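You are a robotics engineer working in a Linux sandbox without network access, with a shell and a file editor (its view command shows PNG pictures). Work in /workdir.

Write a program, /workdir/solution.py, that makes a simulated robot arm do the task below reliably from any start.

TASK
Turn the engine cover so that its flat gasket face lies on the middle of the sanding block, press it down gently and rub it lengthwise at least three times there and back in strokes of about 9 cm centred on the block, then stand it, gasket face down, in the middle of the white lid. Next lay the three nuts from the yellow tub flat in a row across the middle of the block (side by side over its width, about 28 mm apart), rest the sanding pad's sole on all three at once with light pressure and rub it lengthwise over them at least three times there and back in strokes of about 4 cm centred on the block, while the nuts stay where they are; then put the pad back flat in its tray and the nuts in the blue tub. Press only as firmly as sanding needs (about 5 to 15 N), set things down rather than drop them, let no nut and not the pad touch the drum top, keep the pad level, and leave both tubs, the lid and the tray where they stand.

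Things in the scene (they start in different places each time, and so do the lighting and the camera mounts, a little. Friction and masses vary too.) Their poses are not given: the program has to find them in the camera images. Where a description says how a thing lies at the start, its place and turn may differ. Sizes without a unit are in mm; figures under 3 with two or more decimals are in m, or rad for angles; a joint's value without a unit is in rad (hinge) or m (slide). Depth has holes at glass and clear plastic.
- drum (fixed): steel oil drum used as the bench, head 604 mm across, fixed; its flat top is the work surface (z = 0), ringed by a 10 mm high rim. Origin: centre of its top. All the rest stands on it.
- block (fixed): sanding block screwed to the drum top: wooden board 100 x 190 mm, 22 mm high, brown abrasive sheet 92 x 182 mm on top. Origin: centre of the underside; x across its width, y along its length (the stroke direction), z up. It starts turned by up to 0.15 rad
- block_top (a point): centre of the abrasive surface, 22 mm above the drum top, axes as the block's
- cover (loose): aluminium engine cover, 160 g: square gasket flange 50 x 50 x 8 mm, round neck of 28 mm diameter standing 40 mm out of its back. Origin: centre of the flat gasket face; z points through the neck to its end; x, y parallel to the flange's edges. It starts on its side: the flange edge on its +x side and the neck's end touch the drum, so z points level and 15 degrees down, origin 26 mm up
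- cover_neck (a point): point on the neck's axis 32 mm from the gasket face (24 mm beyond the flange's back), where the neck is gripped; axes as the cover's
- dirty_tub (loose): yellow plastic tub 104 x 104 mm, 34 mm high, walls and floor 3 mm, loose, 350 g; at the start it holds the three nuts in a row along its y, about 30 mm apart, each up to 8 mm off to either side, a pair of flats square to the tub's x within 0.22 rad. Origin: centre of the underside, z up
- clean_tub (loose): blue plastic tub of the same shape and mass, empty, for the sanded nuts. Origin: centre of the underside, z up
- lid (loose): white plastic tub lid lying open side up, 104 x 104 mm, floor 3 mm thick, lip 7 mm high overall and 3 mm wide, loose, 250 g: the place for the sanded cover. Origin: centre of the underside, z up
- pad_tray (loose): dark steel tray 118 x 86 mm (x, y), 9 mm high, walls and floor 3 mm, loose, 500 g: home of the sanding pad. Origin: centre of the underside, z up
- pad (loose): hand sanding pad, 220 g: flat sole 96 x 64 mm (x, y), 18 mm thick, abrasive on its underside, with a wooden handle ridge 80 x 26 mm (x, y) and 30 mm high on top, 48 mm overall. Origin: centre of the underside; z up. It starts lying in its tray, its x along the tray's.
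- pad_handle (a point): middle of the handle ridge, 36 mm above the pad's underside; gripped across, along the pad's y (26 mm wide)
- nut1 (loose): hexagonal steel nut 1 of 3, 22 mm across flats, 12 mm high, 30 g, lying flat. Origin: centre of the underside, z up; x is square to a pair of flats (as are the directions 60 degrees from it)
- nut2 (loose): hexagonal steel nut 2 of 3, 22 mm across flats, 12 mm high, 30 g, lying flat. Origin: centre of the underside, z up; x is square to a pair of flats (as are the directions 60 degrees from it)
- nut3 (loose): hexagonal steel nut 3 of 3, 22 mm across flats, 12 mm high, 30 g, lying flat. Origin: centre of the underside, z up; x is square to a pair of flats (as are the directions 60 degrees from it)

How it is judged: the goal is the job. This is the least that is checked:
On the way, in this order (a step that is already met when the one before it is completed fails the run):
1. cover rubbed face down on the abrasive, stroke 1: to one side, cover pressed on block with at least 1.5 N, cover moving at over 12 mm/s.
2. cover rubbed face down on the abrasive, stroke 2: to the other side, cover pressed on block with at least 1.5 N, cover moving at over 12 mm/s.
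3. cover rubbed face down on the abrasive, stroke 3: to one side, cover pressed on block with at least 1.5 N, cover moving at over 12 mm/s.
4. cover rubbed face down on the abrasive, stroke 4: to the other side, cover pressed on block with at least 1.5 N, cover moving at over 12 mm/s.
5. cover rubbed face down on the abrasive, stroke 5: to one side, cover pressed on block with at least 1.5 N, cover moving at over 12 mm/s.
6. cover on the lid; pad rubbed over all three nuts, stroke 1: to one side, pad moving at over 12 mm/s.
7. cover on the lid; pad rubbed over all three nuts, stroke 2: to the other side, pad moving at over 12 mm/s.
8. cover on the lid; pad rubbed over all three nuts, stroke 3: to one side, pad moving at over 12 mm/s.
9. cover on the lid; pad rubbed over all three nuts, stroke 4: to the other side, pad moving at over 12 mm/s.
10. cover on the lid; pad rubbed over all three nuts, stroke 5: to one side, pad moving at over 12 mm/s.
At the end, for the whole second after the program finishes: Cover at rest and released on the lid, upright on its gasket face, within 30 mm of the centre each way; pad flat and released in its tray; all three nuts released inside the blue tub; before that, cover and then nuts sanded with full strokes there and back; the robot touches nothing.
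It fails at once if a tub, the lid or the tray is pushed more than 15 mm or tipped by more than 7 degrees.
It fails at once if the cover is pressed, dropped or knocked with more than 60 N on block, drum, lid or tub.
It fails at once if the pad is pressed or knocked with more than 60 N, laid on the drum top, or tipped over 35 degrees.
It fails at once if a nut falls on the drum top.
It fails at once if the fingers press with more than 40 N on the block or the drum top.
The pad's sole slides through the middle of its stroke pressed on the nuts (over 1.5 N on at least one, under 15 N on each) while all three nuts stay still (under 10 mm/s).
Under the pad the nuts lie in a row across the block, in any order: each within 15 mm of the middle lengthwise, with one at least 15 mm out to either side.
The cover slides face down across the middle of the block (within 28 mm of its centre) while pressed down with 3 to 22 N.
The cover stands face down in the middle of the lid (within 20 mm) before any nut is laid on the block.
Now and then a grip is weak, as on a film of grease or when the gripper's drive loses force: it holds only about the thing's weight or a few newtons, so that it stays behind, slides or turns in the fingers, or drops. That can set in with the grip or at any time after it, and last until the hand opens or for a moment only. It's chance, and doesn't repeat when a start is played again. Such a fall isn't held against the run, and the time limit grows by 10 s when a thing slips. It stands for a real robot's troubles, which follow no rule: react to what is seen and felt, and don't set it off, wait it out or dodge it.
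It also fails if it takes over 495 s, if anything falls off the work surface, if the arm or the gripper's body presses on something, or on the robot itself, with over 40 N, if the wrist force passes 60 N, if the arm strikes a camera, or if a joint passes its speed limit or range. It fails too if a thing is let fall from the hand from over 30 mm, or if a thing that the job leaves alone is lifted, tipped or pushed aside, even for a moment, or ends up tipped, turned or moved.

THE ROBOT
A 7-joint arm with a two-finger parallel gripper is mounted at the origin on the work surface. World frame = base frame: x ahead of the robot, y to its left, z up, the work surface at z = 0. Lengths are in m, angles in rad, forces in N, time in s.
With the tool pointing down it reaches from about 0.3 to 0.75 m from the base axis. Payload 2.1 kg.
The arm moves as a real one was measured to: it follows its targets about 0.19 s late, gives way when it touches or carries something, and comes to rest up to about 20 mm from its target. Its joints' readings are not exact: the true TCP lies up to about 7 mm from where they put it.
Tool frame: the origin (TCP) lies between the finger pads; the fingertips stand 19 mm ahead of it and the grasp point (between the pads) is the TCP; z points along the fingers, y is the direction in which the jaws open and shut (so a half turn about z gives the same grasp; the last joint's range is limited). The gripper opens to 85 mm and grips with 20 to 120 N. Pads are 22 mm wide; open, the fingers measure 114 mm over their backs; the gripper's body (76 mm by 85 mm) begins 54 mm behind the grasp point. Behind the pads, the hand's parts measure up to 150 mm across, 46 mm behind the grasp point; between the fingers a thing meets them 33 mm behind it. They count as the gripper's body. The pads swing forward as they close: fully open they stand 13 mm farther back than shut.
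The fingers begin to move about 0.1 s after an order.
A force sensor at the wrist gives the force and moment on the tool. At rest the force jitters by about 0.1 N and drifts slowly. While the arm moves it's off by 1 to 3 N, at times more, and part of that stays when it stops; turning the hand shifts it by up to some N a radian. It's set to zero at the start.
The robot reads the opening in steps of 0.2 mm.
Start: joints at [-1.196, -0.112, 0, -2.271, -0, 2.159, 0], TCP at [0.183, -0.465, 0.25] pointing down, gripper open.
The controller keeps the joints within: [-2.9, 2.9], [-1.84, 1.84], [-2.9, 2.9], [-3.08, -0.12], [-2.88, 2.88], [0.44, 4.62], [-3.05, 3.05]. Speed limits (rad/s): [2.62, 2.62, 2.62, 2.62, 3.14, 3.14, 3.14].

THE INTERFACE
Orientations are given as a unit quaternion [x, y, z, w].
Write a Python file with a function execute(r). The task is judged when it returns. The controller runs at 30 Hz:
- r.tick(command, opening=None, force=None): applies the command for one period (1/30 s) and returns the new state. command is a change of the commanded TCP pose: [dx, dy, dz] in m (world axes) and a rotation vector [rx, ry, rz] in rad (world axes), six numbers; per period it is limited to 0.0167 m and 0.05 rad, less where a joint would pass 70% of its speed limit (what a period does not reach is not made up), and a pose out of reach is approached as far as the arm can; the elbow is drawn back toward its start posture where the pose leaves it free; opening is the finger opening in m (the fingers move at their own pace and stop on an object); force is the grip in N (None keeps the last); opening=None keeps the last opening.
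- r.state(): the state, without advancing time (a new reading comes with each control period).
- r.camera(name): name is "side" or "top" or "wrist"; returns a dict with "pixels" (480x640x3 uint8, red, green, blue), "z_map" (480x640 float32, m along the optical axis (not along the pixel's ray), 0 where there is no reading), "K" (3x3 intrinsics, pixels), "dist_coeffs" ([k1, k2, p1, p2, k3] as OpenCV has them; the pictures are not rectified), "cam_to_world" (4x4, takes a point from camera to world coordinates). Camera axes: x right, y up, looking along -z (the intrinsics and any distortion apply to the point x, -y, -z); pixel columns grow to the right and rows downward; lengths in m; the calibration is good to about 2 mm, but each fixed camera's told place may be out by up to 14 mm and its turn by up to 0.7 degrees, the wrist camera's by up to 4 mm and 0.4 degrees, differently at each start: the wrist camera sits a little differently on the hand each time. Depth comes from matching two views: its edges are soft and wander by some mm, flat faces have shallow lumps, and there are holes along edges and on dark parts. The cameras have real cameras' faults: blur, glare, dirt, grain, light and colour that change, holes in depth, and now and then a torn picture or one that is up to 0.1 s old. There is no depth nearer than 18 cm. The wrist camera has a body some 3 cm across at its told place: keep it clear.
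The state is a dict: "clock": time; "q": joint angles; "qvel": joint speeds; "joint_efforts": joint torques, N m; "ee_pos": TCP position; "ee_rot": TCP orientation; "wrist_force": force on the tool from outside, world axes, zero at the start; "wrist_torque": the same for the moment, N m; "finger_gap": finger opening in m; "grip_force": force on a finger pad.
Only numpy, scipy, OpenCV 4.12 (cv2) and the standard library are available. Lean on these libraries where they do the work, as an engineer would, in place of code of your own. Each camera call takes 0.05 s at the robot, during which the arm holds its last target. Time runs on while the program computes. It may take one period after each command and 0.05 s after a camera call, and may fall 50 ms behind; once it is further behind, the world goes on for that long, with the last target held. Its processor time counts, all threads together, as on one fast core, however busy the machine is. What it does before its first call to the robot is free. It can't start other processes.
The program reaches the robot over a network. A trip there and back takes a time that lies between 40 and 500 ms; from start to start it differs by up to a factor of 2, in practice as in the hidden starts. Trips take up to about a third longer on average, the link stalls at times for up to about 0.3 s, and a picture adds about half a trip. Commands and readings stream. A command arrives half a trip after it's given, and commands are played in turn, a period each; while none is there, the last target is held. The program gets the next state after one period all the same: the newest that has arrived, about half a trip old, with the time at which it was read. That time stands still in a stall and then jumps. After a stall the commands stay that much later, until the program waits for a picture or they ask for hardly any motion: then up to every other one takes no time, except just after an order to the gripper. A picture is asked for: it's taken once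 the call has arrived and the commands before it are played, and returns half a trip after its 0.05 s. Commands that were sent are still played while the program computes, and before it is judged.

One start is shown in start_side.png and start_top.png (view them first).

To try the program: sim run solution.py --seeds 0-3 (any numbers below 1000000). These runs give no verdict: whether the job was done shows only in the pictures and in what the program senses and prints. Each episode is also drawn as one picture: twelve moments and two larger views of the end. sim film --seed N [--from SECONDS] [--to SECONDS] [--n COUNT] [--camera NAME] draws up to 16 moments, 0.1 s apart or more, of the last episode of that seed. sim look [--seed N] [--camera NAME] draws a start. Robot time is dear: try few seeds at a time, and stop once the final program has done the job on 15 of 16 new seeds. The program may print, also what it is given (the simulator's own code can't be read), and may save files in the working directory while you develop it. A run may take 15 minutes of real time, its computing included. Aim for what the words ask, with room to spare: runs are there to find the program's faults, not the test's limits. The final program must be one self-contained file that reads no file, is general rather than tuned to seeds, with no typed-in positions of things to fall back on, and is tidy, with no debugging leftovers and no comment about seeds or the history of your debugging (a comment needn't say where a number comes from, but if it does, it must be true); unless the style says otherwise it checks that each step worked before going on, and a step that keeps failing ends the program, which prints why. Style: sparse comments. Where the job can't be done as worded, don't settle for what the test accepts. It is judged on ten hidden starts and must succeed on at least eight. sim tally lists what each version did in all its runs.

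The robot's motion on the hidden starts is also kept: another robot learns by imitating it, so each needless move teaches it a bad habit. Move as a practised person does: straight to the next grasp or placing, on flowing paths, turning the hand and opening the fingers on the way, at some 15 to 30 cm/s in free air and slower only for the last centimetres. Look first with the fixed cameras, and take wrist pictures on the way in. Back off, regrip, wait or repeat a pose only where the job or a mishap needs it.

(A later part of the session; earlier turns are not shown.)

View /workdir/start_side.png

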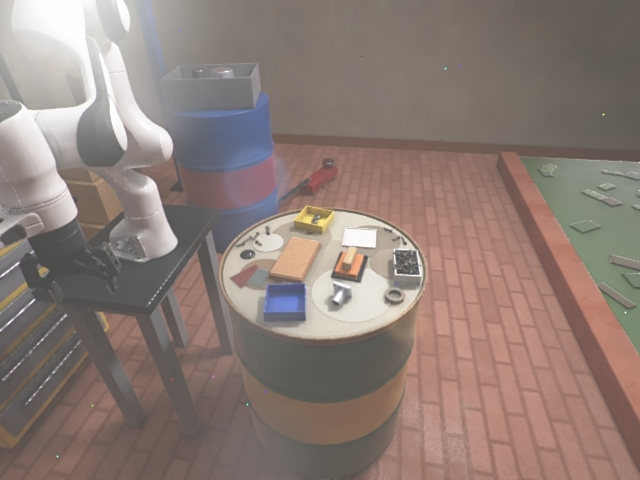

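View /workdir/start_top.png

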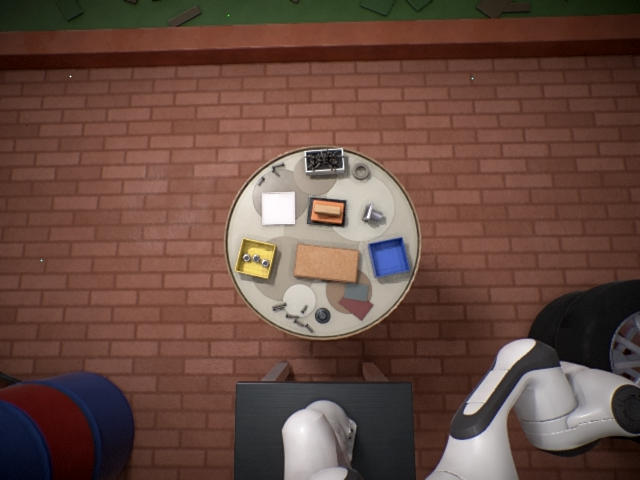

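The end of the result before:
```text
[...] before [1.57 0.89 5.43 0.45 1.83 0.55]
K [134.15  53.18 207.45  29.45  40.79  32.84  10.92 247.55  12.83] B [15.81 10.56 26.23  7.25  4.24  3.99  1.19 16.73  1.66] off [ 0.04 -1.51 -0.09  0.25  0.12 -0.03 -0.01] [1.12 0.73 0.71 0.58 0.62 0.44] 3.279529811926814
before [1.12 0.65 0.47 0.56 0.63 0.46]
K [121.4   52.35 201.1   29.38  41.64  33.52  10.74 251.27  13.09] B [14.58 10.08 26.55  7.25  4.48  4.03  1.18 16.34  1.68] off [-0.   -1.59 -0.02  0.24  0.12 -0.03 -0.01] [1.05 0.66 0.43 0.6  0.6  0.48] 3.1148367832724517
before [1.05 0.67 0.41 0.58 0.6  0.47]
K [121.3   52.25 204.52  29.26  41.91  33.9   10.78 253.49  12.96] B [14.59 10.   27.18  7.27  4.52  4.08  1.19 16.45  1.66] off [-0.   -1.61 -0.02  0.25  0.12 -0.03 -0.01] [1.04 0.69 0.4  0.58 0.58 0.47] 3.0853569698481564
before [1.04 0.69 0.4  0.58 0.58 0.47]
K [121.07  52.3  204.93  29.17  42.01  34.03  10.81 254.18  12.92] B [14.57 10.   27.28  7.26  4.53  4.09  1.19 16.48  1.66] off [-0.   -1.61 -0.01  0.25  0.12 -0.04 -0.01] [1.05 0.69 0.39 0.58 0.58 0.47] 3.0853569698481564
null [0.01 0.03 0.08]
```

```bash
cd /workdir; python3 - <<'E'
s=open('solution.py').read()
def rep(a,b):
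    global s
    assert s.count(a)==1,(a,s.count(a));s=s.replace(a,b)
def between(a,b,new):
    global s
    i=s.index(a);j=s.index(b,i);s=s[:i]+new+s[j:]
between("JOINT_FRICTION =","def kinematics",'''JOINT_FRICTION = np.array([0.68, 1.15, 0.68, 0.93, 0.72, 0.86, 0.45])
JOINT_STIFFNESS, TOOL_STIFFNESS = np.diag([120.0, 52, 200, 29, 42, 34, 10.8]), np.diag([254.0] * 3 + [13] * 3)
JOINT_DAMPING, TOOL_DAMPING = np.diag([14.5, 10, 27, 7.3, 4.5, 4.1, 1.2]), np.diag([16.5] * 3 + [1.7] * 3)
JOINT_INERTIA = np.diag([0.32, 0.85, 0.06, 0.12, 0.05, 0.08, 0.03])
WRIST_MASSES = [(2.5, 0.3), (2.4, 0.15)]  # kg, at m behind the TCP
EVEN_LAG = 0.09
SAG = 1.5


''')
between("class Arm:","# ---------------------------------------------------------------- vision",'''class Arm:
    """Follows hand poses, making up for the arm's friction and inertia, and feels for contact and slips."""

    def __init__(self, robot):
        self.robot = robot
        self.state = robot.state()
        self.q, self.velocity = np.array(self.state["q"]), np.zeros(7)
        self.sent = kinematics(self.q)[:2]
        self.pose = np.r_[self.sent[0], self.sent[1].as_euler("ZYX")[0], 0, 0, 0]
        self.friction, self.trim = np.zeros(7), np.zeros(7)
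        self.history = deque([self.pose] * 60, 60)
        self.free_forces = deque([0.0], 30)
        self.lag = 14.0
        self.behind = 0.0
        self.order = (None, None)
        self.holding = self.touching = False
        self.weight = self.load = 0.0
        self.last_held = self.pose[:3]

    @property
    def gap(self):
        return self.state["finger_gap"]

    @property
    def delay(self):
        return int(round(self.lag))

    def measured(self):
        level = Rotation.from_rotvec(np.r_[self.pose[5:], 0])
        yaw, pitch, _ = (level.inv() * Rotation.from_quat(self.state["ee_rot"])).as_euler("ZYX")
        return np.r_[self.state["ee_pos"], self.pose[3] + wrap(yaw - self.pose[3]), pitch, self.pose[5:]]

    def bearing(self):
        """The upward force on the hand beyond what it read in free air."""
        return self.state["wrist_force"][2] - np.median(self.free_forces)

    def grip_is_weak(self):
        return self.state["grip_force"] < 0.3 * self.order[1]

    def lead(self, dq, turn, push):
        """How far ahead of the wanted pose the command must be for the arm to follow it."""
        jac, velocity = self.jac, dq * RATE
        acceleration, self.velocity = np.clip((velocity - self.velocity) * RATE, -4, 4), velocity
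        self.friction = np.clip(self.friction + np.clip(dq / 0.0015, -0.4, 0.4), -1, 1)
        self.load += np.clip(self.weight * self.holding * (not self.touching) - self.load, -0.5, 0.5)
        self.stiffness = JOINT_STIFFNESS + jac.T @ TOOL_STIFFNESS @ jac
        damping = JOINT_DAMPING + jac.T @ TOOL_DAMPING @ jac - EVEN_LAG * self.stiffness
        inertia = JOINT_INERTIA
        for mass, distance in WRIST_MASSES:
            at_mass = jac[:3] - np.cross(jac[3:].T, distance * turn.apply(UP)).T
            inertia = inertia + mass * at_mass.T @ at_mass
        torque = ((inertia - EVEN_LAG * damping) @ acceleration + damping @ velocity + self.trim
                  + JOINT_FRICTION * self.friction + jac[:3].T @ (push + (SAG + self.load) * UP))
        return jac @ np.linalg.solve(self.stiffness, torque)

    def step(self, pose, push=0.0):
        """Command one period; returns the share of the joint speed limits that it used."""
        pos, turn, self.jac, _ = kinematics(self.q)
        goal = turn_of(pose)
        dq = joint_step(self.q, self.jac, twist(pos, turn, pose[:3], goal))
        self.q = self.q + dq
        lead = self.lead(dq, turn, push)
        command = twist(*self.sent, pose[:3] + lead[:3], Rotation.from_rotvec(lead[3:]) * goal)
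        command /= max(1, np.linalg.norm(command[:3]) / 0.016, np.linalg.norm(command[3:]) / 0.048,
                       np.max(np.abs(joint_step(self.q, self.jac, command)) * RATE / Q_SPEED) / 0.6)
        self.sent = self.sent[0] + command[:3], Rotation.from_rotvec(command[3:]) * self.sent[1]
        self.pose = pose
        self.history.appendleft(pose)
        before, self.state = self.state, self.robot.tick(command, *self.order)
        if self.state["clock"] > before["clock"]:
            self.correct(np.abs(dq) > 1.5e-4)
        if self.holding and self.gap > 0.006:
            self.last_held = self.state["ee_pos"]
        return np.max(np.abs(dq) * RATE / Q_SPEED)

    def correct(self, sliding):
        """Compare the late reading with the pose it belongs to: learn the lag, trim the error."""
        past = np.array(self.history)
        steps = np.diff(past, axis=0) * RATE
        speed = np.maximum(np.linalg.norm(steps[:, :3], axis=1), 0.25 * np.linalg.norm(steps[:, 3:], axis=1))
        distance = np.linalg.norm(past[:, :3] - self.state["ee_pos"], axis=1)
        nearest = np.argmin(distance[:42])
        if np.linalg.norm(steps[nearest, :3]) > 0.12 and not self.touching:
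            self.lag += 0.08 * (nearest - self.lag)
        first, last = max(self.delay - 3, 0), self.delay + 5
        due = past[first + np.argmin(distance[first:last])]
        error = twist(self.state["ee_pos"], Rotation.from_quat(self.state["ee_rot"]), due[:3], turn_of(due))
        self.behind = -error[2]
        slow = speed[first:last].max() < 0.07
        if self.touching or (slow and self.bearing() > 1.2 and self.behind > 0.0003):
            return
        self.free_forces.append(self.state["wrist_force"][2])
        if slow:
            error *= min(1, 0.008 / (np.linalg.norm(error[:3]) + 1e-9))
            self.absorb(error * 0.6 / (self.lag + 4), sliding)
        else:
            self.trim *= 0.99

    def absorb(self, offset, sliding=False):
        """Shift the command; stuck joints take it within their friction first."""
        torque = self.stiffness @ np.linalg.pinv(self.jac, 0.02) @ offset
        friction = np.clip(self.friction + np.where(sliding, 0, torque / JOINT_FRICTION), -1, 1)
        self.trim += torque - (friction - self.friction) * JOINT_FRICTION
        self.trim = np.clip(self.trim, -3 * JOINT_FRICTION, 3 * JOINT_FRICTION)
        self.friction = friction

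    def restart_at(self, pose):
        self.pose = pose
        self.q, self.velocity = np.array(self.state["q"]), np.zeros(7)
        for _ in range(2):
            pos, turn, jac, _ = kinematics(self.q)
            self.q = self.q + joint_step(self.q, jac, twist(pos, turn, pose[:3], turn_of(pose)), 0)
        self.history.extend([pose] * 60)

    def hold(self, periods):
        for _ in range(periods):
            self.step(self.pose)

    def move(self, *legs, until=None):
        """Follow legs of (pose, speed); returns True if `until` cut the move short."""
        self.touching = False
        path = blend(self.pose, legs)
        index, pace = 0.0, 1.0
        while index < len(path) - 1 and pace > 0:
            index = min(index + pace, len(path) - 1)
            i = min(int(index), len(path) - 2)
            share = self.step(path[i] + (index - i) * (path[i + 1] - path[i]))
            if self.holding and self.gap < 0.006:
                pace -= 0.12
            elif until and until():
                return True
            else:
                pace = np.clip(pace * (0.47 / max(share, 0.43)) ** 0.5, 0.15, 1)
        if self.holding and self.gap < 0.006:
            self.holding = False
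            raise Mishap("it slipped out of the fingers")
        return False

    def picture(self):
        self.hold(5)
        shot = self.robot.camera("wrist")
        self.state = self.robot.state()
        pose = self.measured()
        self.absorb(twist(pose[:3], turn_of(pose), self.pose[:3], turn_of(self.pose)))
        self.restart_at(pose)
        return shot

    def blocked(self, force, goal, height):
        near = np.linalg.norm(self.state["ee_pos"] - goal[:3]) < height
        return near and self.bearing() > force and self.behind > 0.0008

    def ease_off(self):
        self.touching = True
        self.restart_at(np.r_[self.pose[:2], self.state["ee_pos"][2], self.pose[3:]])

    def open(self, width):
        self.order = (width, None)
        self.holding = False

    def release(self, width):
        self.touching = True
        self.hold(2)
        self.open(width)
        self.hold(8)

    def close(self, width, force, opening):
        """Close on a thing of this width, afresh if the grip is felt to be weak."""
        for _ in range(3):
            self.order = (0.0, force)
            self.hold(self.delay)
            self.touching = True
            gaps = deque(maxlen=4)
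            for _ in range(45):
                self.hold(1)
                gaps.append((self.state["clock"], self.gap))
                times, widths = np.transpose(gaps)
                if np.ptp(times) > 0.07 and np.ptp(widths) < 0.0005 and self.gap < opening - 0.003:
                    break
            if not -0.0045 < self.gap - width < 0.0045:
                gap = self.gap
                self.release(opening)
                raise Mishap(f"the fingers closed to {gap * 1000:.0f} mm")
            if not self.grip_is_weak():
                self.holding = True
                return
            self.release(opening)
        raise Mishap("the grip is weak")

    def grasp(self, legs, width, force, weight):
        """Go in along the legs and grip; returns the hand's pose."""
        goal, self.weight = legs[-1][0], weight
        self.last_held = goal[:3]
        if self.move(*legs, until=lambda: self.blocked(6, goal, 0.05)):
            self.ease_off()
            if self.pose[2] > goal[2] + 0.005:
                raise Mishap("the fingers met something on the way in")
        self.hold(2)
        self.close(width, force, self.order[0])
        return self.measured()

    def land(self, legs, goal, slow_from=0.028):
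        """Carry along the legs and lower on to `goal` until it bears; returns how much higher it did."""
        legs = legs + [(moved(goal, slow_from * UP), FAST), (moved(goal, 0.003 * UP), SLOW),
                       (moved(goal, -0.018 * UP), CREEP)]
        if not self.move(*legs, until=lambda: self.blocked(2 + 0.5 * self.weight, goal, slow_from + 0.008)):
            self.hold(self.delay)
        self.ease_off()
        return self.pose[2] - goal[2]

    def stroke(self, centre, along, reach, periods, unloaded):
        """Press and stroke three times there and back; returns whether all were full and firmly held."""
        start, width = self.pose, self.gap
        centre = np.r_[centre[:2], start[2:]]
        press = PRESS - self.weight
        for share in np.linspace(0.1, 1, 10):
            self.step(start, -share * press * UP)
        phase = np.linspace(0, 7 * np.pi, 7 * periods)
        fade = np.clip(np.minimum(phase, phase[-1] - phase) / 1.2, 0, 1)
        travel = np.r_[reach * np.sin(phase) * np.sin(fade * np.pi / 2), np.zeros(3)]
        slide, ends, firm = 0.0, [0], True
        for i, (offset, speed) in enumerate(zip(travel, np.gradient(travel) * RATE)):
            force = self.state["wrist_force"][2] - unloaded
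            place = (self.state["ee_pos"] - centre[:3]) @ along
            if i > self.delay - 5:
                press = np.clip(press + 0.4 * (PRESS - force) / (self.lag + 4), 2, 18)
            if abs(place) > 0.8 * reach and force > 3 and np.sign(place) != ends[-1]:
                ends.append(np.sign(place))
            firm = firm and abs(self.gap - width) < 0.005
            if not firm and offset * travel[i - 1] <= 0:
                break
            slide = np.clip(slide + np.clip(speed / 0.05, -0.4, 0.4), -1, 1)
            pose = centre + (start - centre) * max(0, 1 - i / periods)
            self.step(moved(pose, offset * along), 0.55 * PRESS * slide * along - press * UP)
        return firm and len(ends) > 6

    def rub(self, centre, along, reach, periods, width, unloaded):
        for _ in range(3):
            force = self.order[1]
            full = self.stroke(centre, along, reach, periods, unloaded)
            if not full or self.grip_is_weak():
                self.release(width + 0.025)
                self.close(width, force, width + 0.025)
            if full:
                return
        self.release(width + 0.025)
        raise Mishap("the strokes were not full")


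''')
# generic solid fit
between("    def fit_cover(","    def find_cover(",'''    def fit_solid(self, distance, middle, start, base, radius):
        """Fit a surface to the points about `middle`: its middle, its axis and the share that fits."""
        middle = middle - self.floor * UP
        near = self.points[apart(self.points, middle) < radius]
        near = np.float64(near[near[:, 2] > base - self.floor + 0.005])
        if len(near) < 40:
            return middle, start.apply(UP), 0.0
        near = near[::max(1, len(near) // 700)]

        def misfit(x):
            return distance((near - middle - x[:3]) @ (Rotation.from_rotvec(x[3:] * 30) * start).as_matrix())

        x = np.zeros(6)
        for scale in (0.004, 0.001):
            x = least_squares(misfit, x, loss="cauchy", f_scale=scale, x_scale=0.003, max_nfev=15).x
        off = np.abs(misfit(x))
        return (middle + x[:3] + self.floor * UP, (Rotation.from_rotvec(x[3:] * 30) * start).apply(UP),
                np.sum(off < 0.002) / max(np.sum(off < 0.25 * radius), 0.5 * len(off)))

    def find_tipped_nuts(self, centre, radius, avoid):
        """Nuts that stand on a side or lean, best first; their place is their middle."""
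        nuts = []
        for base in (0.002, BLOCK_TOP):
            for spot in self.match(NUT_STANDING, centre, radius, 0.002, np.arange(8) * np.pi / 8, base,
                                   avoid=avoid, count=3):
                if spot.score > 0.2:
                    middle, axis, score = max(
                        (self.fit_solid(nut_distance, spot.at(z=0.011), Rotation.from_euler("ZY", [spot.yaw, tilt]),
                                        spot.pos[2], 0.02) for tilt in (np.pi / 2, 0.7, -0.7)), key=lambda fit: fit[2])
                    axis *= np.copysign(1, axis[2])
                    if score > 0.75 and middle[2] > spot.pos[2] + 0.005:
                        nuts.append(Spot(middle, np.arctan2(axis[1], axis[0]), self.level,
                                         score + spot.score, np.arcsin(axis[2])))
        return sorted(nuts, key=lambda nut: -nut.score)

    def fit_cover(self, guess):
        middle = guess.pos + 0.018 * guess.axis()
        middle, axis, score = self.fit_solid(
            lambda points: cover_distance(points + 0.018 * UP), middle,
            Rotation.from_euler("ZY", [guess.yaw, np.pi / 2 - guess.elevation]),
            middle[2] - (0.017 if guess.elevation > 1 else 0.0205), 0.045)
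        elevation = np.arcsin(axis[2])
        for resting in (LYING, np.pi / 2):
            if abs(elevation - resting) < 0.12:
                elevation = resting
        cover = Spot(middle, np.arctan2(axis[1], axis[0]), self.level, score, elevation)
        return replace(cover, pos=middle - 0.018 * cover.axis())

''')
between("def hexagon():","def lying_cover",'''def hex_radius(x, y):
    return np.max([np.abs(x * np.cos(a) + y * np.sin(a)) for a in np.arange(3) * np.pi / 3], 0)


def nut_distance(points):
    radial = np.stack([hex_radius(points[..., 0], points[..., 1]), points[..., 2]], -1)
    return box_distance(radial, 0, [0.011, NUT_HEIGHT / 2])


''')
rep("NUT = hexagon()","NUT = Shape(np.float32(NUT_HEIGHT * np.clip(11.5 - hex_radius(*np.mgrid[-18:19, -18:19]), 0, 1)), np.pi / 3)\nNUT_STANDING = stacked(np.pi, (12, 25, 14), (12, 20, 19), (12, 15, 22))")
rep('''    def top_height(''','''    def volume_in(self, tub):
        heights, _, corner = self.grid(tub.pos, 0.07, 0.002)
        cells = np.argwhere(heights > FLOOR + 0.005)
        cells = cells[np.abs(tub.local(np.c_[cells * 0.002 + corner, np.zeros(len(cells))])[:, :2]).max(1) < 0.046]
        return np.sum(heights[tuple(cells.T)] - FLOOR) * 0.002 ** 2, cells * 0.002 + corner

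    def top_height(''')
between("    def way_to(","    def survey(",'''    def way_to(self, pose, height):
        """Legs that lead up to `height` and across to above `pose`."""
        start = self.arm.pose
        if apart(start, pose) < 0.025 and abs(start[3] - pose[3]) < 0.3:
            return []
        legs = [(raised(start, height), FAST)] if start[2] < height - 0.003 else []
        return legs + ([(raised(pose, height), FAST)] if pose[2] + 0.028 < height else [])

    def look(self, pose=None, height=0.1):
        if pose is not None:
            self.arm.move(*self.way_to(pose, height), (pose, FAST))
        for retakes in (2, 1, 0):
            try:
                return View(self.arm.picture(), self.arm.pose[:3])
            except Mishap:
                if not retakes:
                    raise

    def wide_views(self):
        """Views from higher up, the first of where a thing was last held."""
        near = np.r_[self.arm.last_held[:2], 0]
        places = [self.drum + 0.14 * heading(a) for a in np.radians([45, 135, 225, 315])]
        for place in [near + 0.15 * (self.drum - near)] + sorted(places, key=lambda place: apart(place, near)):
            yield self.look(np.r_[place[:2] + [0.02, 0], 0.21, 0, 0, self.block.level], 0.12), place

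''')
rep('''def inside(tub, point):''','''def above(spot, yaw, height):
    """A pose from which the fingers don't hide the spot."""
    return spot.hand(np.r_[spot.pos[:2], height] + 0.02 * heading(yaw), yaw)


def nearest_turn(yaw, period, near=0.0):
    return near + wrap(yaw - near, period)


def refined(spot, found, period, enough=0.3):
    return replace(found, yaw=nearest_turn(found.yaw, period, spot.yaw)) if found.score > enough else spot


def inside(tub, point):''')
between("    def refined(self","    def overview","")
s=s.replace("self.refined(","refined(")
rep("self.arm.open(0.06)\n        sideways","self.arm.open(0.056)\n        sideways")
between("    # ---- cover","def execute",'''    # ---- cover

    def sand_cover(self):
        if self.tries:
            self.search_cover()
        for _ in range(4):
            if self.cover.elevation < 1.3:
                self.turn_cover()
        arm, cover, block = self.arm, self.cover, self.block
        if cover.elevation < 1.3:
            raise Mishap("the cover won't stay on its face")
        if self.cover_sanded and np.abs(self.lid.local(cover.pos)[:2]).max() < 0.012:
            return
        grips = np.array([cover.hand(cover.at(z=0.034), block.yaw + turn) for turn in (0, 0.8, -0.8, 1.57)])
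        costs, _ = self.terrain.rehearse(arm.q, np.stack([[arm.pose] * 4, raised(grips, 0.11), grips], 1))
        grip = grips[np.argmin(costs + [0, 8, 8, 8])]
        held = arm.grasp(self.way_to(grip, 0.11) + [(moved(grip, 0.038 * UP), FAST), (grip, SLOW)], *COVER_GRIP)
        if not self.cover_sanded:
            unloaded = np.median(arm.free_forces) - arm.weight
            centre = carried(held, cover.pos, block.at(z=BLOCK_TOP), block.yaw, held[4], block.level)
            if apart(cover.pos, block.pos) > 0.02:
                self.put_cover(centre)
            arm.rub(centre, heading(block.yaw + np.pi / 2), 0.045, 34, COVER_GRIP[0], unloaded)
            self.cover_sanded = True
        self.put_cover(carried(held, cover.pos, self.lid.at(z=FLOOR), block.yaw, held[4], self.lid.level))
        arm.release(0.056)

    def put_cover(self, goal):
        early = self.arm.land(self.way_to(goal, 0.11), goal)
        if not -0.009 < early < 0.005:
            self.arm.release(0.056)
            raise Mishap(f"the cover touched down {early * 1000:.0f} mm off the expected height")

    def search_cover(self):
        self.arm.open(0.056)
        if self.arm.pose[2] < 0.09:
            self.arm.move(*[(pose, FAST) for pose in retreat(self.arm.pose)])
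        for view, place in self.wide_views():
            cover = view.find_cover(place, 0.18, [(self.pad.pos, 0.04)])
            if cover.score > 0.6:
                self.cover = cover
                if cover.elevation > 1.3:
                    self.see_cover(above(cover, self.block.yaw, cover.pos[2] + 0.112), cover.pos)
                return
        raise Mishap("can't find the cover")

    def see_cover(self, pose, near):
        view = self.look(pose, 0.11)
        if apart(near, self.block.pos) < 0.03:
            self.block = refined(self.block, view.find(BLOCK, self.block.pos, 0.02), np.pi)
        self.cover = view.find_cover(near, 0.04)
        if self.cover.score < 0.6:
            raise Mishap("the cover is not where it was put")

    def turn_cover(self):
        arm, block = self.arm, self.block
        flip, tilt, yaw, end_yaw, stand = plan_turn(self.terrain, arm.q, arm.pose, self.cover, block)
        cover = self.look(viewpoint(neck_grip(self.cover, flip, tilt, yaw)), 0).fit_cover(self.cover)
        if cover.score < 0.5 or abs(wrap(cover.yaw - self.cover.yaw)) > 0.4:
            raise Mishap("the cover looks different from close by")
        grip = neck_grip(cover, flip, tilt, yaw)
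        held = arm.grasp([(backed_off(grip, 0.035), FAST), (grip, SLOW)], *COVER_GRIP)
        goal = set_down_pose(held, cover, block, end_yaw, stand)
        arm.land([(raised(held, 0.11), FAST), (raised(goal, 0.11), FAST)], goal)
        arm.release(0.056)
        arm.move(*[(pose, FAST) for pose in retreat(arm.pose)],
                 (above(block, block.yaw if stand else end_yaw, 0.135), FAST))
        self.see_cover(None, block.pos)

    # ---- nuts

    def see_block(self):
        view = self.look(above(self.block, self.block.yaw, 0.125))
        self.block = refined(self.block, view.find(BLOCK, self.block.pos, 0.02), np.pi)
        return view, [nut for nut in view.find_nuts(self.block.pos, 0.095) if nut.pos[2] > view.floor + 0.015
                      and np.all(np.abs(self.block.local(nut.pos)[:2]) < [0.05, 0.095])]

    def see_tub(self, name):
        tub = getattr(self, name)
        view = self.look(above(tub, nearest_turn(tub.yaw, np.pi), 0.11))
        tub = refined(tub, view.find_tub(tub.pos, 0.025), np.pi / 2, 0.2)
        setattr(self, name, tub)
        return view, [nut for nut in view.find_nuts(tub.pos, 0.06) if inside(tub, nut.pos)]

    def search_nut(self, is_done):
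        """Find a nut that went astray and look at it closely; one that isn't flat is laid on the block."""
        big = [(self.lid.pos, 0.025), (self.pad.pos, 0.025)]
        for view, place in self.wide_views():
            flat = view.find_nuts(place, 0.15)
            astray = [nut for nut in flat if not is_done(nut)] or [
                nut for nut in view.find_tipped_nuts(place, 0.15, big + [(nut.pos, 0.012) for nut in flat])
                if not is_done(nut)]
            for seen in astray[:2]:
                view = self.look(above(seen, 0.0, seen.pos[2] + 0.105))
                flat = view.find_nuts(seen.pos, 0.05)
                wanted = [nut for nut in flat if apart(nut.pos, seen.pos) < 0.012]
                if wanted:
                    return view, wanted, flat
                for nut in view.find_tipped_nuts(seen.pos, 0.012, [])[:1]:
                    self.tip_nut_over(nut)
                    return view, [], []
        raise Mishap("can't find the missing nut")

    def tip_nut_over(self, nut):
        """Set a nut down on the block leaning so far that it settles flat."""
        arm, block = self.arm, self.block
        grip = nut.hand(nut.pos + (FINGERTIP - 0.004) * UP, nearest_turn(nut.yaw, np.pi, arm.pose[3]))
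        arm.open(0.039)
        held = arm.grasp(self.way_to(grip, 0.09) + [(moved(grip, 0.04 * UP), FAST), (grip, SLOW)],
                         0.0235, *NUT_GRIP[1:])
        lean = np.clip(np.pi / 2 - nut.elevation - 0.4, 0, 0.8)
        senses = [np.sign(np.cos(held[3] - nut.yaw))] if nut.elevation > 0.15 else [1, -1]
        goals = np.array([carried(held, nut.pos, block.at(y=y, z=BLOCK_TOP + 0.012), block.yaw + yaw, -sense * lean,
                                  block.level) for y in (-0.055, 0.055) for yaw in (-1.57, 0, 1.57) for sense in senses])
        start = np.broadcast_to(raised(held, 0.09), goals.shape)
        costs, _ = self.terrain.rehearse(arm.q, np.stack([start, raised(goals, 0.09), moved(goals, 0.008 * UP)], 1))
        goal = goals[costs.argmin()]
        arm.land(self.way_to(goal, 0.09), goal)
        arm.release(0.039)

    def pick_nut(self, view, wanted, nuts, near_yaw):
        """Grip the most accessible of the wanted nuts and strike it off both lists."""
        heights, _, corner = view.grid(wanted[0].pos, 0.12, 0.002)
        walls = np.argwhere(heights > wanted[0].pos[2] - view.floor + 0.017) * 0.002 + corner
        rim = [xy for a in (-0.0505, 0.0505) for b in np.linspace(-0.05, 0.05, 41) for xy in ((a, b), (b, a))]
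        walls = np.r_[walls, [tub.at(*xy)[:2] for tub in (self.yellow, self.blue) for xy in rim]]
        (_, grip, opening), nut = max(
            ((nut_grip(nut, [n for n in nuts if n is not nut], walls, near_yaw), nut) for nut in wanted),
            key=lambda pair: pair[0][0])
        for group in (wanted, nuts):
            group[:] = [n for n in group if n is not nut]
        self.arm.open(opening)
        entry = 0.042 if nut.pos[2] < 0.015 else 0.028
        return nut, self.arm.grasp(self.way_to(grip, 0.09) + [(moved(grip, entry * UP), FAST), (grip, SLOW)], *NUT_GRIP)

    def put_nut(self, nut, held, spot, target, opening):
        goal = carried(held, nut.pos, target, spot.yaw, held[4], spot.level)
        self.arm.land(self.way_to(goal, 0.09), goal, 0.04 if target[2] < 0.015 else 0.028)
        self.arm.release(opening)

    def slot_of(self, nut, tolerance=0.007):
        x, y, z = self.block.local(nut.pos)
        slot = int(np.clip(np.rint(x / NUT_PITCH), -1, 1))
        fits = max(abs(x - slot * NUT_PITCH), abs(y)) < tolerance and abs(z - BLOCK_TOP) < 0.004
        return slot if fits else None

    def lay_out_nuts(self):
        for turn in range(6):
            free, strays, nuts = [-1, 0, 1], [], []
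            if self.row_begun:
                view, nuts = self.see_block()
                free = [slot for slot in free if slot not in map(self.slot_of, nuts)]
                strays = [nut for nut in nuts if self.slot_of(nut) is None]
            if not free:
                return
            places = [self.block.at(x=slot * NUT_PITCH, z=BLOCK_TOP) for slot in free]
            if strays:
                wanted = [min(strays, key=lambda nut: abs(self.block.local(nut.pos)[1]))]
                places = [max(places, key=lambda place: min(
                    [apart(n.pos, place) for n in nuts if n is not wanted[0]] + [0.027]) - 0.01 * apart(wanted[0].pos, place))]
            else:
                cluttered = self.row_begun and any(
                    view.top_height(replace(self.block, pos=place), 0.016, 97) > place[2] + 0.007 for place in places)
                if not cluttered:
                    view, nuts = self.see_tub("yellow")
                wanted = [] if cluttered else list(nuts)
                if not wanted:
                    view, wanted, nuts = self.search_nut(lambda nut: self.slot_of(nut) is not None)
            near_yaw, self.row_begun = self.arm.pose[3], True
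            while places and wanted:
                nut, held = self.pick_nut(view, wanted, nuts, near_yaw)
                self.put_nut(nut, held, self.block, places.pop(0), 0.034)
        raise Mishap("the row is not complete")

    def put_nuts_away(self):
        self.blue.yaw = nearest_turn(self.blue.yaw, np.pi / 2, self.block.yaw)
        for turn in range(6):
            view, nuts = self.last_block_view or self.see_block()
            wanted, self.last_block_view, taken = list(nuts), None, None
            if not wanted and self.nuts_are_stored():
                return
            if not wanted:
                view, wanted, nuts = self.search_nut(lambda nut: inside(self.blue, nut.pos))
            while wanted:
                nut, held = self.pick_nut(view, wanted, nuts, self.block.yaw)
                if taken is None:
                    taken = list(self.see_tub("blue")[0].volume_in(self.blue)[1])
                places = [self.blue.at(x, y, FLOOR) for y in (0, -0.016, 0.016) for x in (-0.0285, 0.0285, 0)]
                place = max(places, key=lambda place: min([apart(point, place) for point in taken] + [0.0145]))
                self.put_nut(nut, held, self.blue, place, 0.032)
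                taken += [place + 0.012 * heading(a) for a in np.arange(6) * np.pi / 3]
            if taken and self.nuts_are_stored():
                return
        raise Mishap("a nut is still out")

    def nuts_are_stored(self):
        view, nuts = self.see_tub("blue")
        return len(nuts) >= 3 or view.volume_in(self.blue)[0] > 2.6 * NUT_VOLUME

    # ---- pad

    def see_pad(self, near):
        yaw = nearest_turn(near.yaw, np.pi, self.block.yaw)
        view = self.look(above(near, yaw, near.pos[2] + 0.122))
        pad = view.find(PAD, near.pos, 0.025, (near.pos[2] - view.floor,))
        if pad.score < 0.4:
            raise Mishap("can't see the pad")
        pad.pos[2] = view.top_height(pad, 0.01) - 0.048
        return replace(pad, yaw=nearest_turn(pad.yaw, np.pi, yaw))

    def search_pad(self):
        for view, place in self.wide_views():
            pad = view.find(PAD, place, 0.16, (0.002, 0.012, BLOCK_TOP, BLOCK_TOP + NUT_HEIGHT))
            if pad.score > 0.45:
                return pad
        raise Mishap("can't find the pad")

    def sand_nuts(self):
        arm = self.arm
        arm.open(0.05)
        pad = self.see_pad(self.search_pad() if self.pad_astray else self.pad)
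        self.home = home = self.home or pad
        x, y, z = home.local(pad.pos)
        at_home = max(abs(x), abs(y)) < 0.009 and abs(z) < 0.002
        if not (at_home and self.nuts_sanded):
            self.pad_astray = True
            grip = pad.hand(pad.at(z=0.042), pad.yaw)
            held = arm.grasp([(moved(grip, 0.032 * UP), FAST), (grip, SLOW)], *PAD_GRIP)
            block = self.block
            if not self.nuts_sanded:
                goal = carried(held, pad.pos, block.at(z=BLOCK_TOP + NUT_HEIGHT), block.yaw, held[4], block.level)
                arm.land(self.way_to(goal, 0.115), goal)
                arm.rub(goal, heading(block.yaw + np.pi / 2), 0.02, 24, PAD_GRIP[0], np.median(arm.free_forces))
                self.nuts_sanded = True
            goal = carried(held, pad.pos, home.pos, home.yaw, held[4], home.level)
            early = arm.land(self.way_to(goal, 0.115), goal)
            arm.release(0.05)
            if not -0.008 < early < 0.0025:
                raise Mishap(f"the pad touched down {early * 1000:.0f} mm off the expected height")
        self.pad, self.pad_astray = home, False
        view, nuts = self.last_block_view = self.see_block()
        if {self.slot_of(nut, 0.013) for nut in nuts} != {-1, 0, 1} and self.tries < 3:
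            self.nuts_sanded = False
            self.attempt("laying out the nuts again", self.lay_out_nuts)
            raise Mishap("the nuts did not stay in their row")


''')
rep('''    def top_height(self, spot, radius):''','''    def top_height(self, spot, radius, percentile=50):''')
rep("return np.median(z) + self.floor if","return np.percentile(z, percentile) + self.floor if")
rep("        self.cover_sanded = False\n","        self.cover_sanded = self.row_begun = self.nuts_sanded = self.pad_astray = False\n        self.home = self.last_block_view = None\n")
rep("NUT_PITCH = 0.0295\n","NUT_PITCH, NUT_VOLUME = 0.0295, 5.0e-6\n# Width, grip force and weight.\nCOVER_GRIP, NUT_GRIP, PAD_GRIP = (0.027, 70, 1.6), (0.0215, 40, 0.3), (0.0255, 70, 2.2)\n")
rep('''        for self.tries in range(self.TRIES):
            try:
''','''        for tries in range(self.TRIES):
            try:
                self.tries = tries
''')
open('solution.py','w').write(s)
E
sh go.sh 7-10
```

```text
seed 7: ran (117.94 s, 2.62 s of it while the program computed)
  peaks (forces smoothed over 0.04 s; joint_speed as a share of its limit): {'wrist_N': 14.85, 'joint_speed': 0.53}
  printed:
    plan [ 640.  -117.3   29.1] -74 1 [ 36.  106.2  80. ] True
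     11.0 grasp [ 0.3  0.4 -0.4][ 0.1 -0.6] gap 25.5 F 71
    12 s, sanding the cover: it slipped out of the fingers
    plan [ 647.  -118.4   30.3] -72 1 [ 36.  108.1  80. ] True
     21.5 grasp [-1.6  0.4 -1.1][-0.  0.] gap 25.7 F 70
     25.4 land [-1.4  3.4  6.7][-0.8  0.2] lag 18
     32.0 grasp [-3.2 -0.3 -0.8][0.  0.1] gap 26.4 F 69
     40.4 rub None
     43.5 land [-1.1 -0.3 -0.2][0.  0.3] lag 18
     49.9 grasp [-1.6  0.6 -0.2][0.1 0. ] gap 20.4 F 41
     53.8 land [-1.1  1.5 -1.7][-0.   0.4] lag 18
     57.9 grasp [-1.2 -1.  -1.1][0.1 0.7] gap 20.4 F 39
     62.0 land [ 1.5  1.1 -4.2][ 0.1 -0. ] lag 19
     66.2 grasp [-1.7 -0.3 -1.1][-0.   0.5] gap 20.2 F 40
     70.0 land [-0.8  0.3 -1.2][-0.1  0.2] lag 20
     77.1 grasp [-1.7 -0.4 -0.7][0.  0.3] gap 24.8 F 71
     80.4 land [-2.5 -1.4 -1. ][0.  0.3] lag 17
     86.5 rub None
     89.7 land [-1.1  0.3  0. ][0.  0.3] lag 18
     95.2 grasp [-1.8 -1.1  0.1][0.1 0.1] gap 20.4 F 41
    100.2 land [-1.1  1.8 -0.5][-0.1  0.5] lag 17
    103.7 grasp [-0.8 -1.9 -0.1][0.2 0.3] gap 20.2 F 40
    107.0 land [-1.6  3.2  0. ][-0.1  0.4] lag 18
    110.6 grasp [-2.  -2.  -0.3][0.2 0.2] gap 20.2 F 39
    114.0 land [-1.6  3.  -0.5][-0.1  0.5] lag 21
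    DONE
    d/r_5114.pkl
seed 8: ran (107.81 s, 2.17 s of it while the program computed)
  peaks (forces smoothed over 0.04 s; joint_speed as a share of its limit): {'wrist_N': 13.4, 'joint_speed': 0.55}
  printed:
    plan [654.  -38.5  28.2] 137 1 [ 36.  -43.5 -80. ] True
     10.8 grasp [0.3 0.1 0.9][-0.2 -0.4] gap 25.5 F 69
     14.7 land [ 0.2 -3.2  7. ][ 1.3 -0.7] lag 22
     21.7 grasp [-1.3 -0.4 -0.2][ 0.  -0.1] gap 26.4 F 70
     30.0 rub None
     33.7 land [0.6 0.3 0.9][ 0.  -0.1] lag 23
     39.3 grasp [-0.2 -0.1  0.4][ 0. -0.] gap 20.4 F 41
     42.5 land [-0.8 -0.8 -1.1][0.1 0. ] lag 22
     46.5 grasp [ 0.7  0.1 -0.2][ 0.1 -0. ] gap 20.4 F 40
     49.8 land [-0.6 -1.1 -1.1][0.2 0. ] lag 23
     53.9 grasp [ 0.6  0.4 -0.1][ 0.1 -0.1] gap 20.4 F 41
     57.3 land [-0.8 -0.9 -1.1][0.1 0. ] lag 23
     64.9 grasp [-1.6  0.3  0.3][0.  0.1] gap 24.7 F 70
     68.4 land [-1.1  1.  -1. ][0.1 0.1] lag 21
     74.5 rub None
     78.1 land [ 1.  -1.  -0.1][ 0.1 -0.1] lag 21
     83.9 grasp [-1.   1.1  0.5][-0.   0.1] gap 20.4 F 41
     89.1 land [-0.3 -1.3 -0.5][0.2 0.3] lag 20
     92.8 grasp [0.1 1.1 0.5][-0.1  0. ] gap 20.6 F 39
     96.4 land [-0.5 -2.  -0.2][0.1 0.1] lag 24
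    100.0 grasp [0.  1.3 0.2][-0.1 -0. ] gap 20.4 F 41
    103.6 land [-0.4 -2.  -0.5][0.1 0.1] lag 24
    DONE
    d/r_6259.pkl
seed 9: ran (290.06 s, 4.35 s of it while the program computed)
  peaks (forces smoothed over 0.04 s; joint_speed as a share of its limit): {'wrist_N': 13.72, 'joint_speed': 0.49}
  printed:
    plan [644.6  12.4  28.9] 89 0 [15.  88.8 94. ] False
     12.0 grasp [ 0.2 -0.4 -0.3][ 0.1 -0.2] gap 25.5 F 70
    13 s, sanding the cover: it slipped out of the fingers
    plan [645.6  14.   30. ] 88 0 [15. 88. 94.] False
     22.9 grasp [-0.  -0.4 -0.3][ 0.1 -0.2] gap 25.5 F 70
     26.4 land [-1.4 -0.  -0.7][-0.  0.] lag 24
    plan [453.  -13.2  49.9] 96 0 [54.  95.7 80. ] True
     34.6 grasp [ 0.1  0.1 -0.5][ 0.5 -0.1] gap 25.3 F 71
     38.2 land [-0.5 -0.9  9.8][-0.3 -0.1] lag 23
     45.5 grasp [-0.8 -0.4  0. ][-0.   0.3] gap 26.4 F 69
     63.6 rub None
     67.2 land [ 0.3 -2.5  0.9][0.1 0.2] lag 28
     73.8 grasp [-0.6 -0.4  0.7][ 0.2 -0.2] gap 20.4 F 40
     77.7 land [-0.6 -1.1 -1.2][ 0.  -0.2] lag 24
     82.0 grasp [-0.4  1.1 -0.4][-0. -0.] gap 20.4 F 40
     85.8 land [-0.9 -1.8 -0.9][ 0.1 -0.2] lag 25
     90.6 grasp [-0.1  0.1 -0.9][ 0.2 -0.5] gap 20.4 F 40
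     94.6 land [-0.7 -1.1 -1.1][-0.2 -0.2] lag 25
    102.7 grasp [0.7 0.2 0.3][ 0.  -0.2] gap 24.7 F 71
    106.5 land [-0.4 -1.  -1. ][ 0.1 -0. ] lag 27
    129 s, sanding the nuts: the strokes were not full
    136.1 grasp [-0.1  1.2 -0.6][ 0.1 -0. ] gap 25.2 F 67
    137.8 land [ 0.8  0.4 10.4][ 0.1 -0.2] lag 25
    161 s, sanding the nuts: the strokes were not full
    167.4 grasp [-0.4  1.  -0.6][ 0.1 -0. ] gap 25.2 F 67
    169.7 land [ 0.6  0.  -0.1][ 0. -0.] lag 23
    192 s, sanding the nuts: the strokes were not full
    199.0 grasp [-0.9  1.  -1. ][ 0.1 -0. ] gap 24.8 F 68
    201.4 land [-0.7 -0.1 -0.4][0.  0.1] lag 22
    224 s, sanding the nuts: the strokes were not full
    231.2 grasp [-0.5  0.9 -1.4][0.1 0. ] gap 24.8 F 68
    233.3 land [-0.2  0.3 -0.5][0.  0.1] lag 22
    256 s, sanding the nuts: the strokes were not full
    262.9 grasp [-0.9  0.4 -1.2][ 0.1 -0. ] gap 25.0 F 68
    265.4 land [-0.7  0.4 -0.4][0.1 0. ] lag 22
    288 s, sanding the nuts: the strokes were not full
    Stopped sanding the nuts keeps failing: the strokes were not full
    d/r_9913.pkl
seed 10: ran (112.1 s, 2.37 s of it while the program computed)
  peaks (forces smoothed over 0.04 s; joint_speed as a share of its limit): {'wrist_N': 14.32, 'joint_speed': 0.48}
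  printed:
    plan [ 592.5 -185.1   27.1] 57 1 [  36.  -122.9  -80. ] True
     11.2 grasp [-0.6  2.5 -0.8][-0.1 -0.2] gap 25.8 F 69
     15.5 land [-0.  -2.4  1. ][ 1.2 -0.6] lag 19
     22.1 grasp [-1.2 -0.5 -0.1][ 0.  -0.1] gap 26.4 F 69
     30.4 rub None
     34.6 land [ 0.3 -0.5 -3.9][ 0.1 -0.1] lag 22
     41.2 grasp [ 0.3 -0.5  0.9][ 0.2 -0.4] gap 20.6 F 40
     45.0 land [ 0.2  1.1 -1.7][0. 0.] lag 19
     49.2 grasp [ 0.4 -0.7  0.2][ 0.1 -0.3] gap 20.6 F 40
     52.9 land [ 0.1  1.1 -1.3][-0.1  0. ] lag 20
     57.2 grasp [ 0.6 -0.6 -0.1][ 0.1 -0.3] gap 20.6 F 40
     61.0 land [ 0.1  0.6 -1.4][-0.  0.] lag 23
     68.7 grasp [-0.9 -0.1  0.6][-0.  -0.3] gap 24.8 F 70
     72.7 land [-0.9 -1.  -1.4][ 0.1 -0.1] lag 19
     78.7 rub None
     82.4 land [-0.6 -0.5 -0.1][ 0.  -0.2] lag 19
     88.5 grasp [ 0.5 -1.4  0.6][ 0.1 -0.2] gap 20.6 F 41
     93.8 land [-0.2  1.8 -0.4][-0.1  0.2] lag 19
     97.3 grasp [ 0.1 -1.5  0.6][ 0.2 -0.1] gap 20.6 F 41
    100.8 land [-0.5  1.7 -0.3][-0.1  0.2] lag 21
    104.5 grasp [ 0.3 -1.5  0.5][ 0.2 -0.1] gap 20.6 F 40
    108.1 land [-0.2  1.7 -0.4][-0.   0.2] lag 21
    DONE
    d/r_1896.pkl
seed 7 drawn, picture: /workdir/pics/film_13_7.png
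seed 8 drawn, picture: /workdir/pics/film_13_8.png
seed 9 drawn, picture: /workdir/pics/film_13_9.png
seed 10 drawn, picture: /workdir/pics/film_13_10.png
4 run
```

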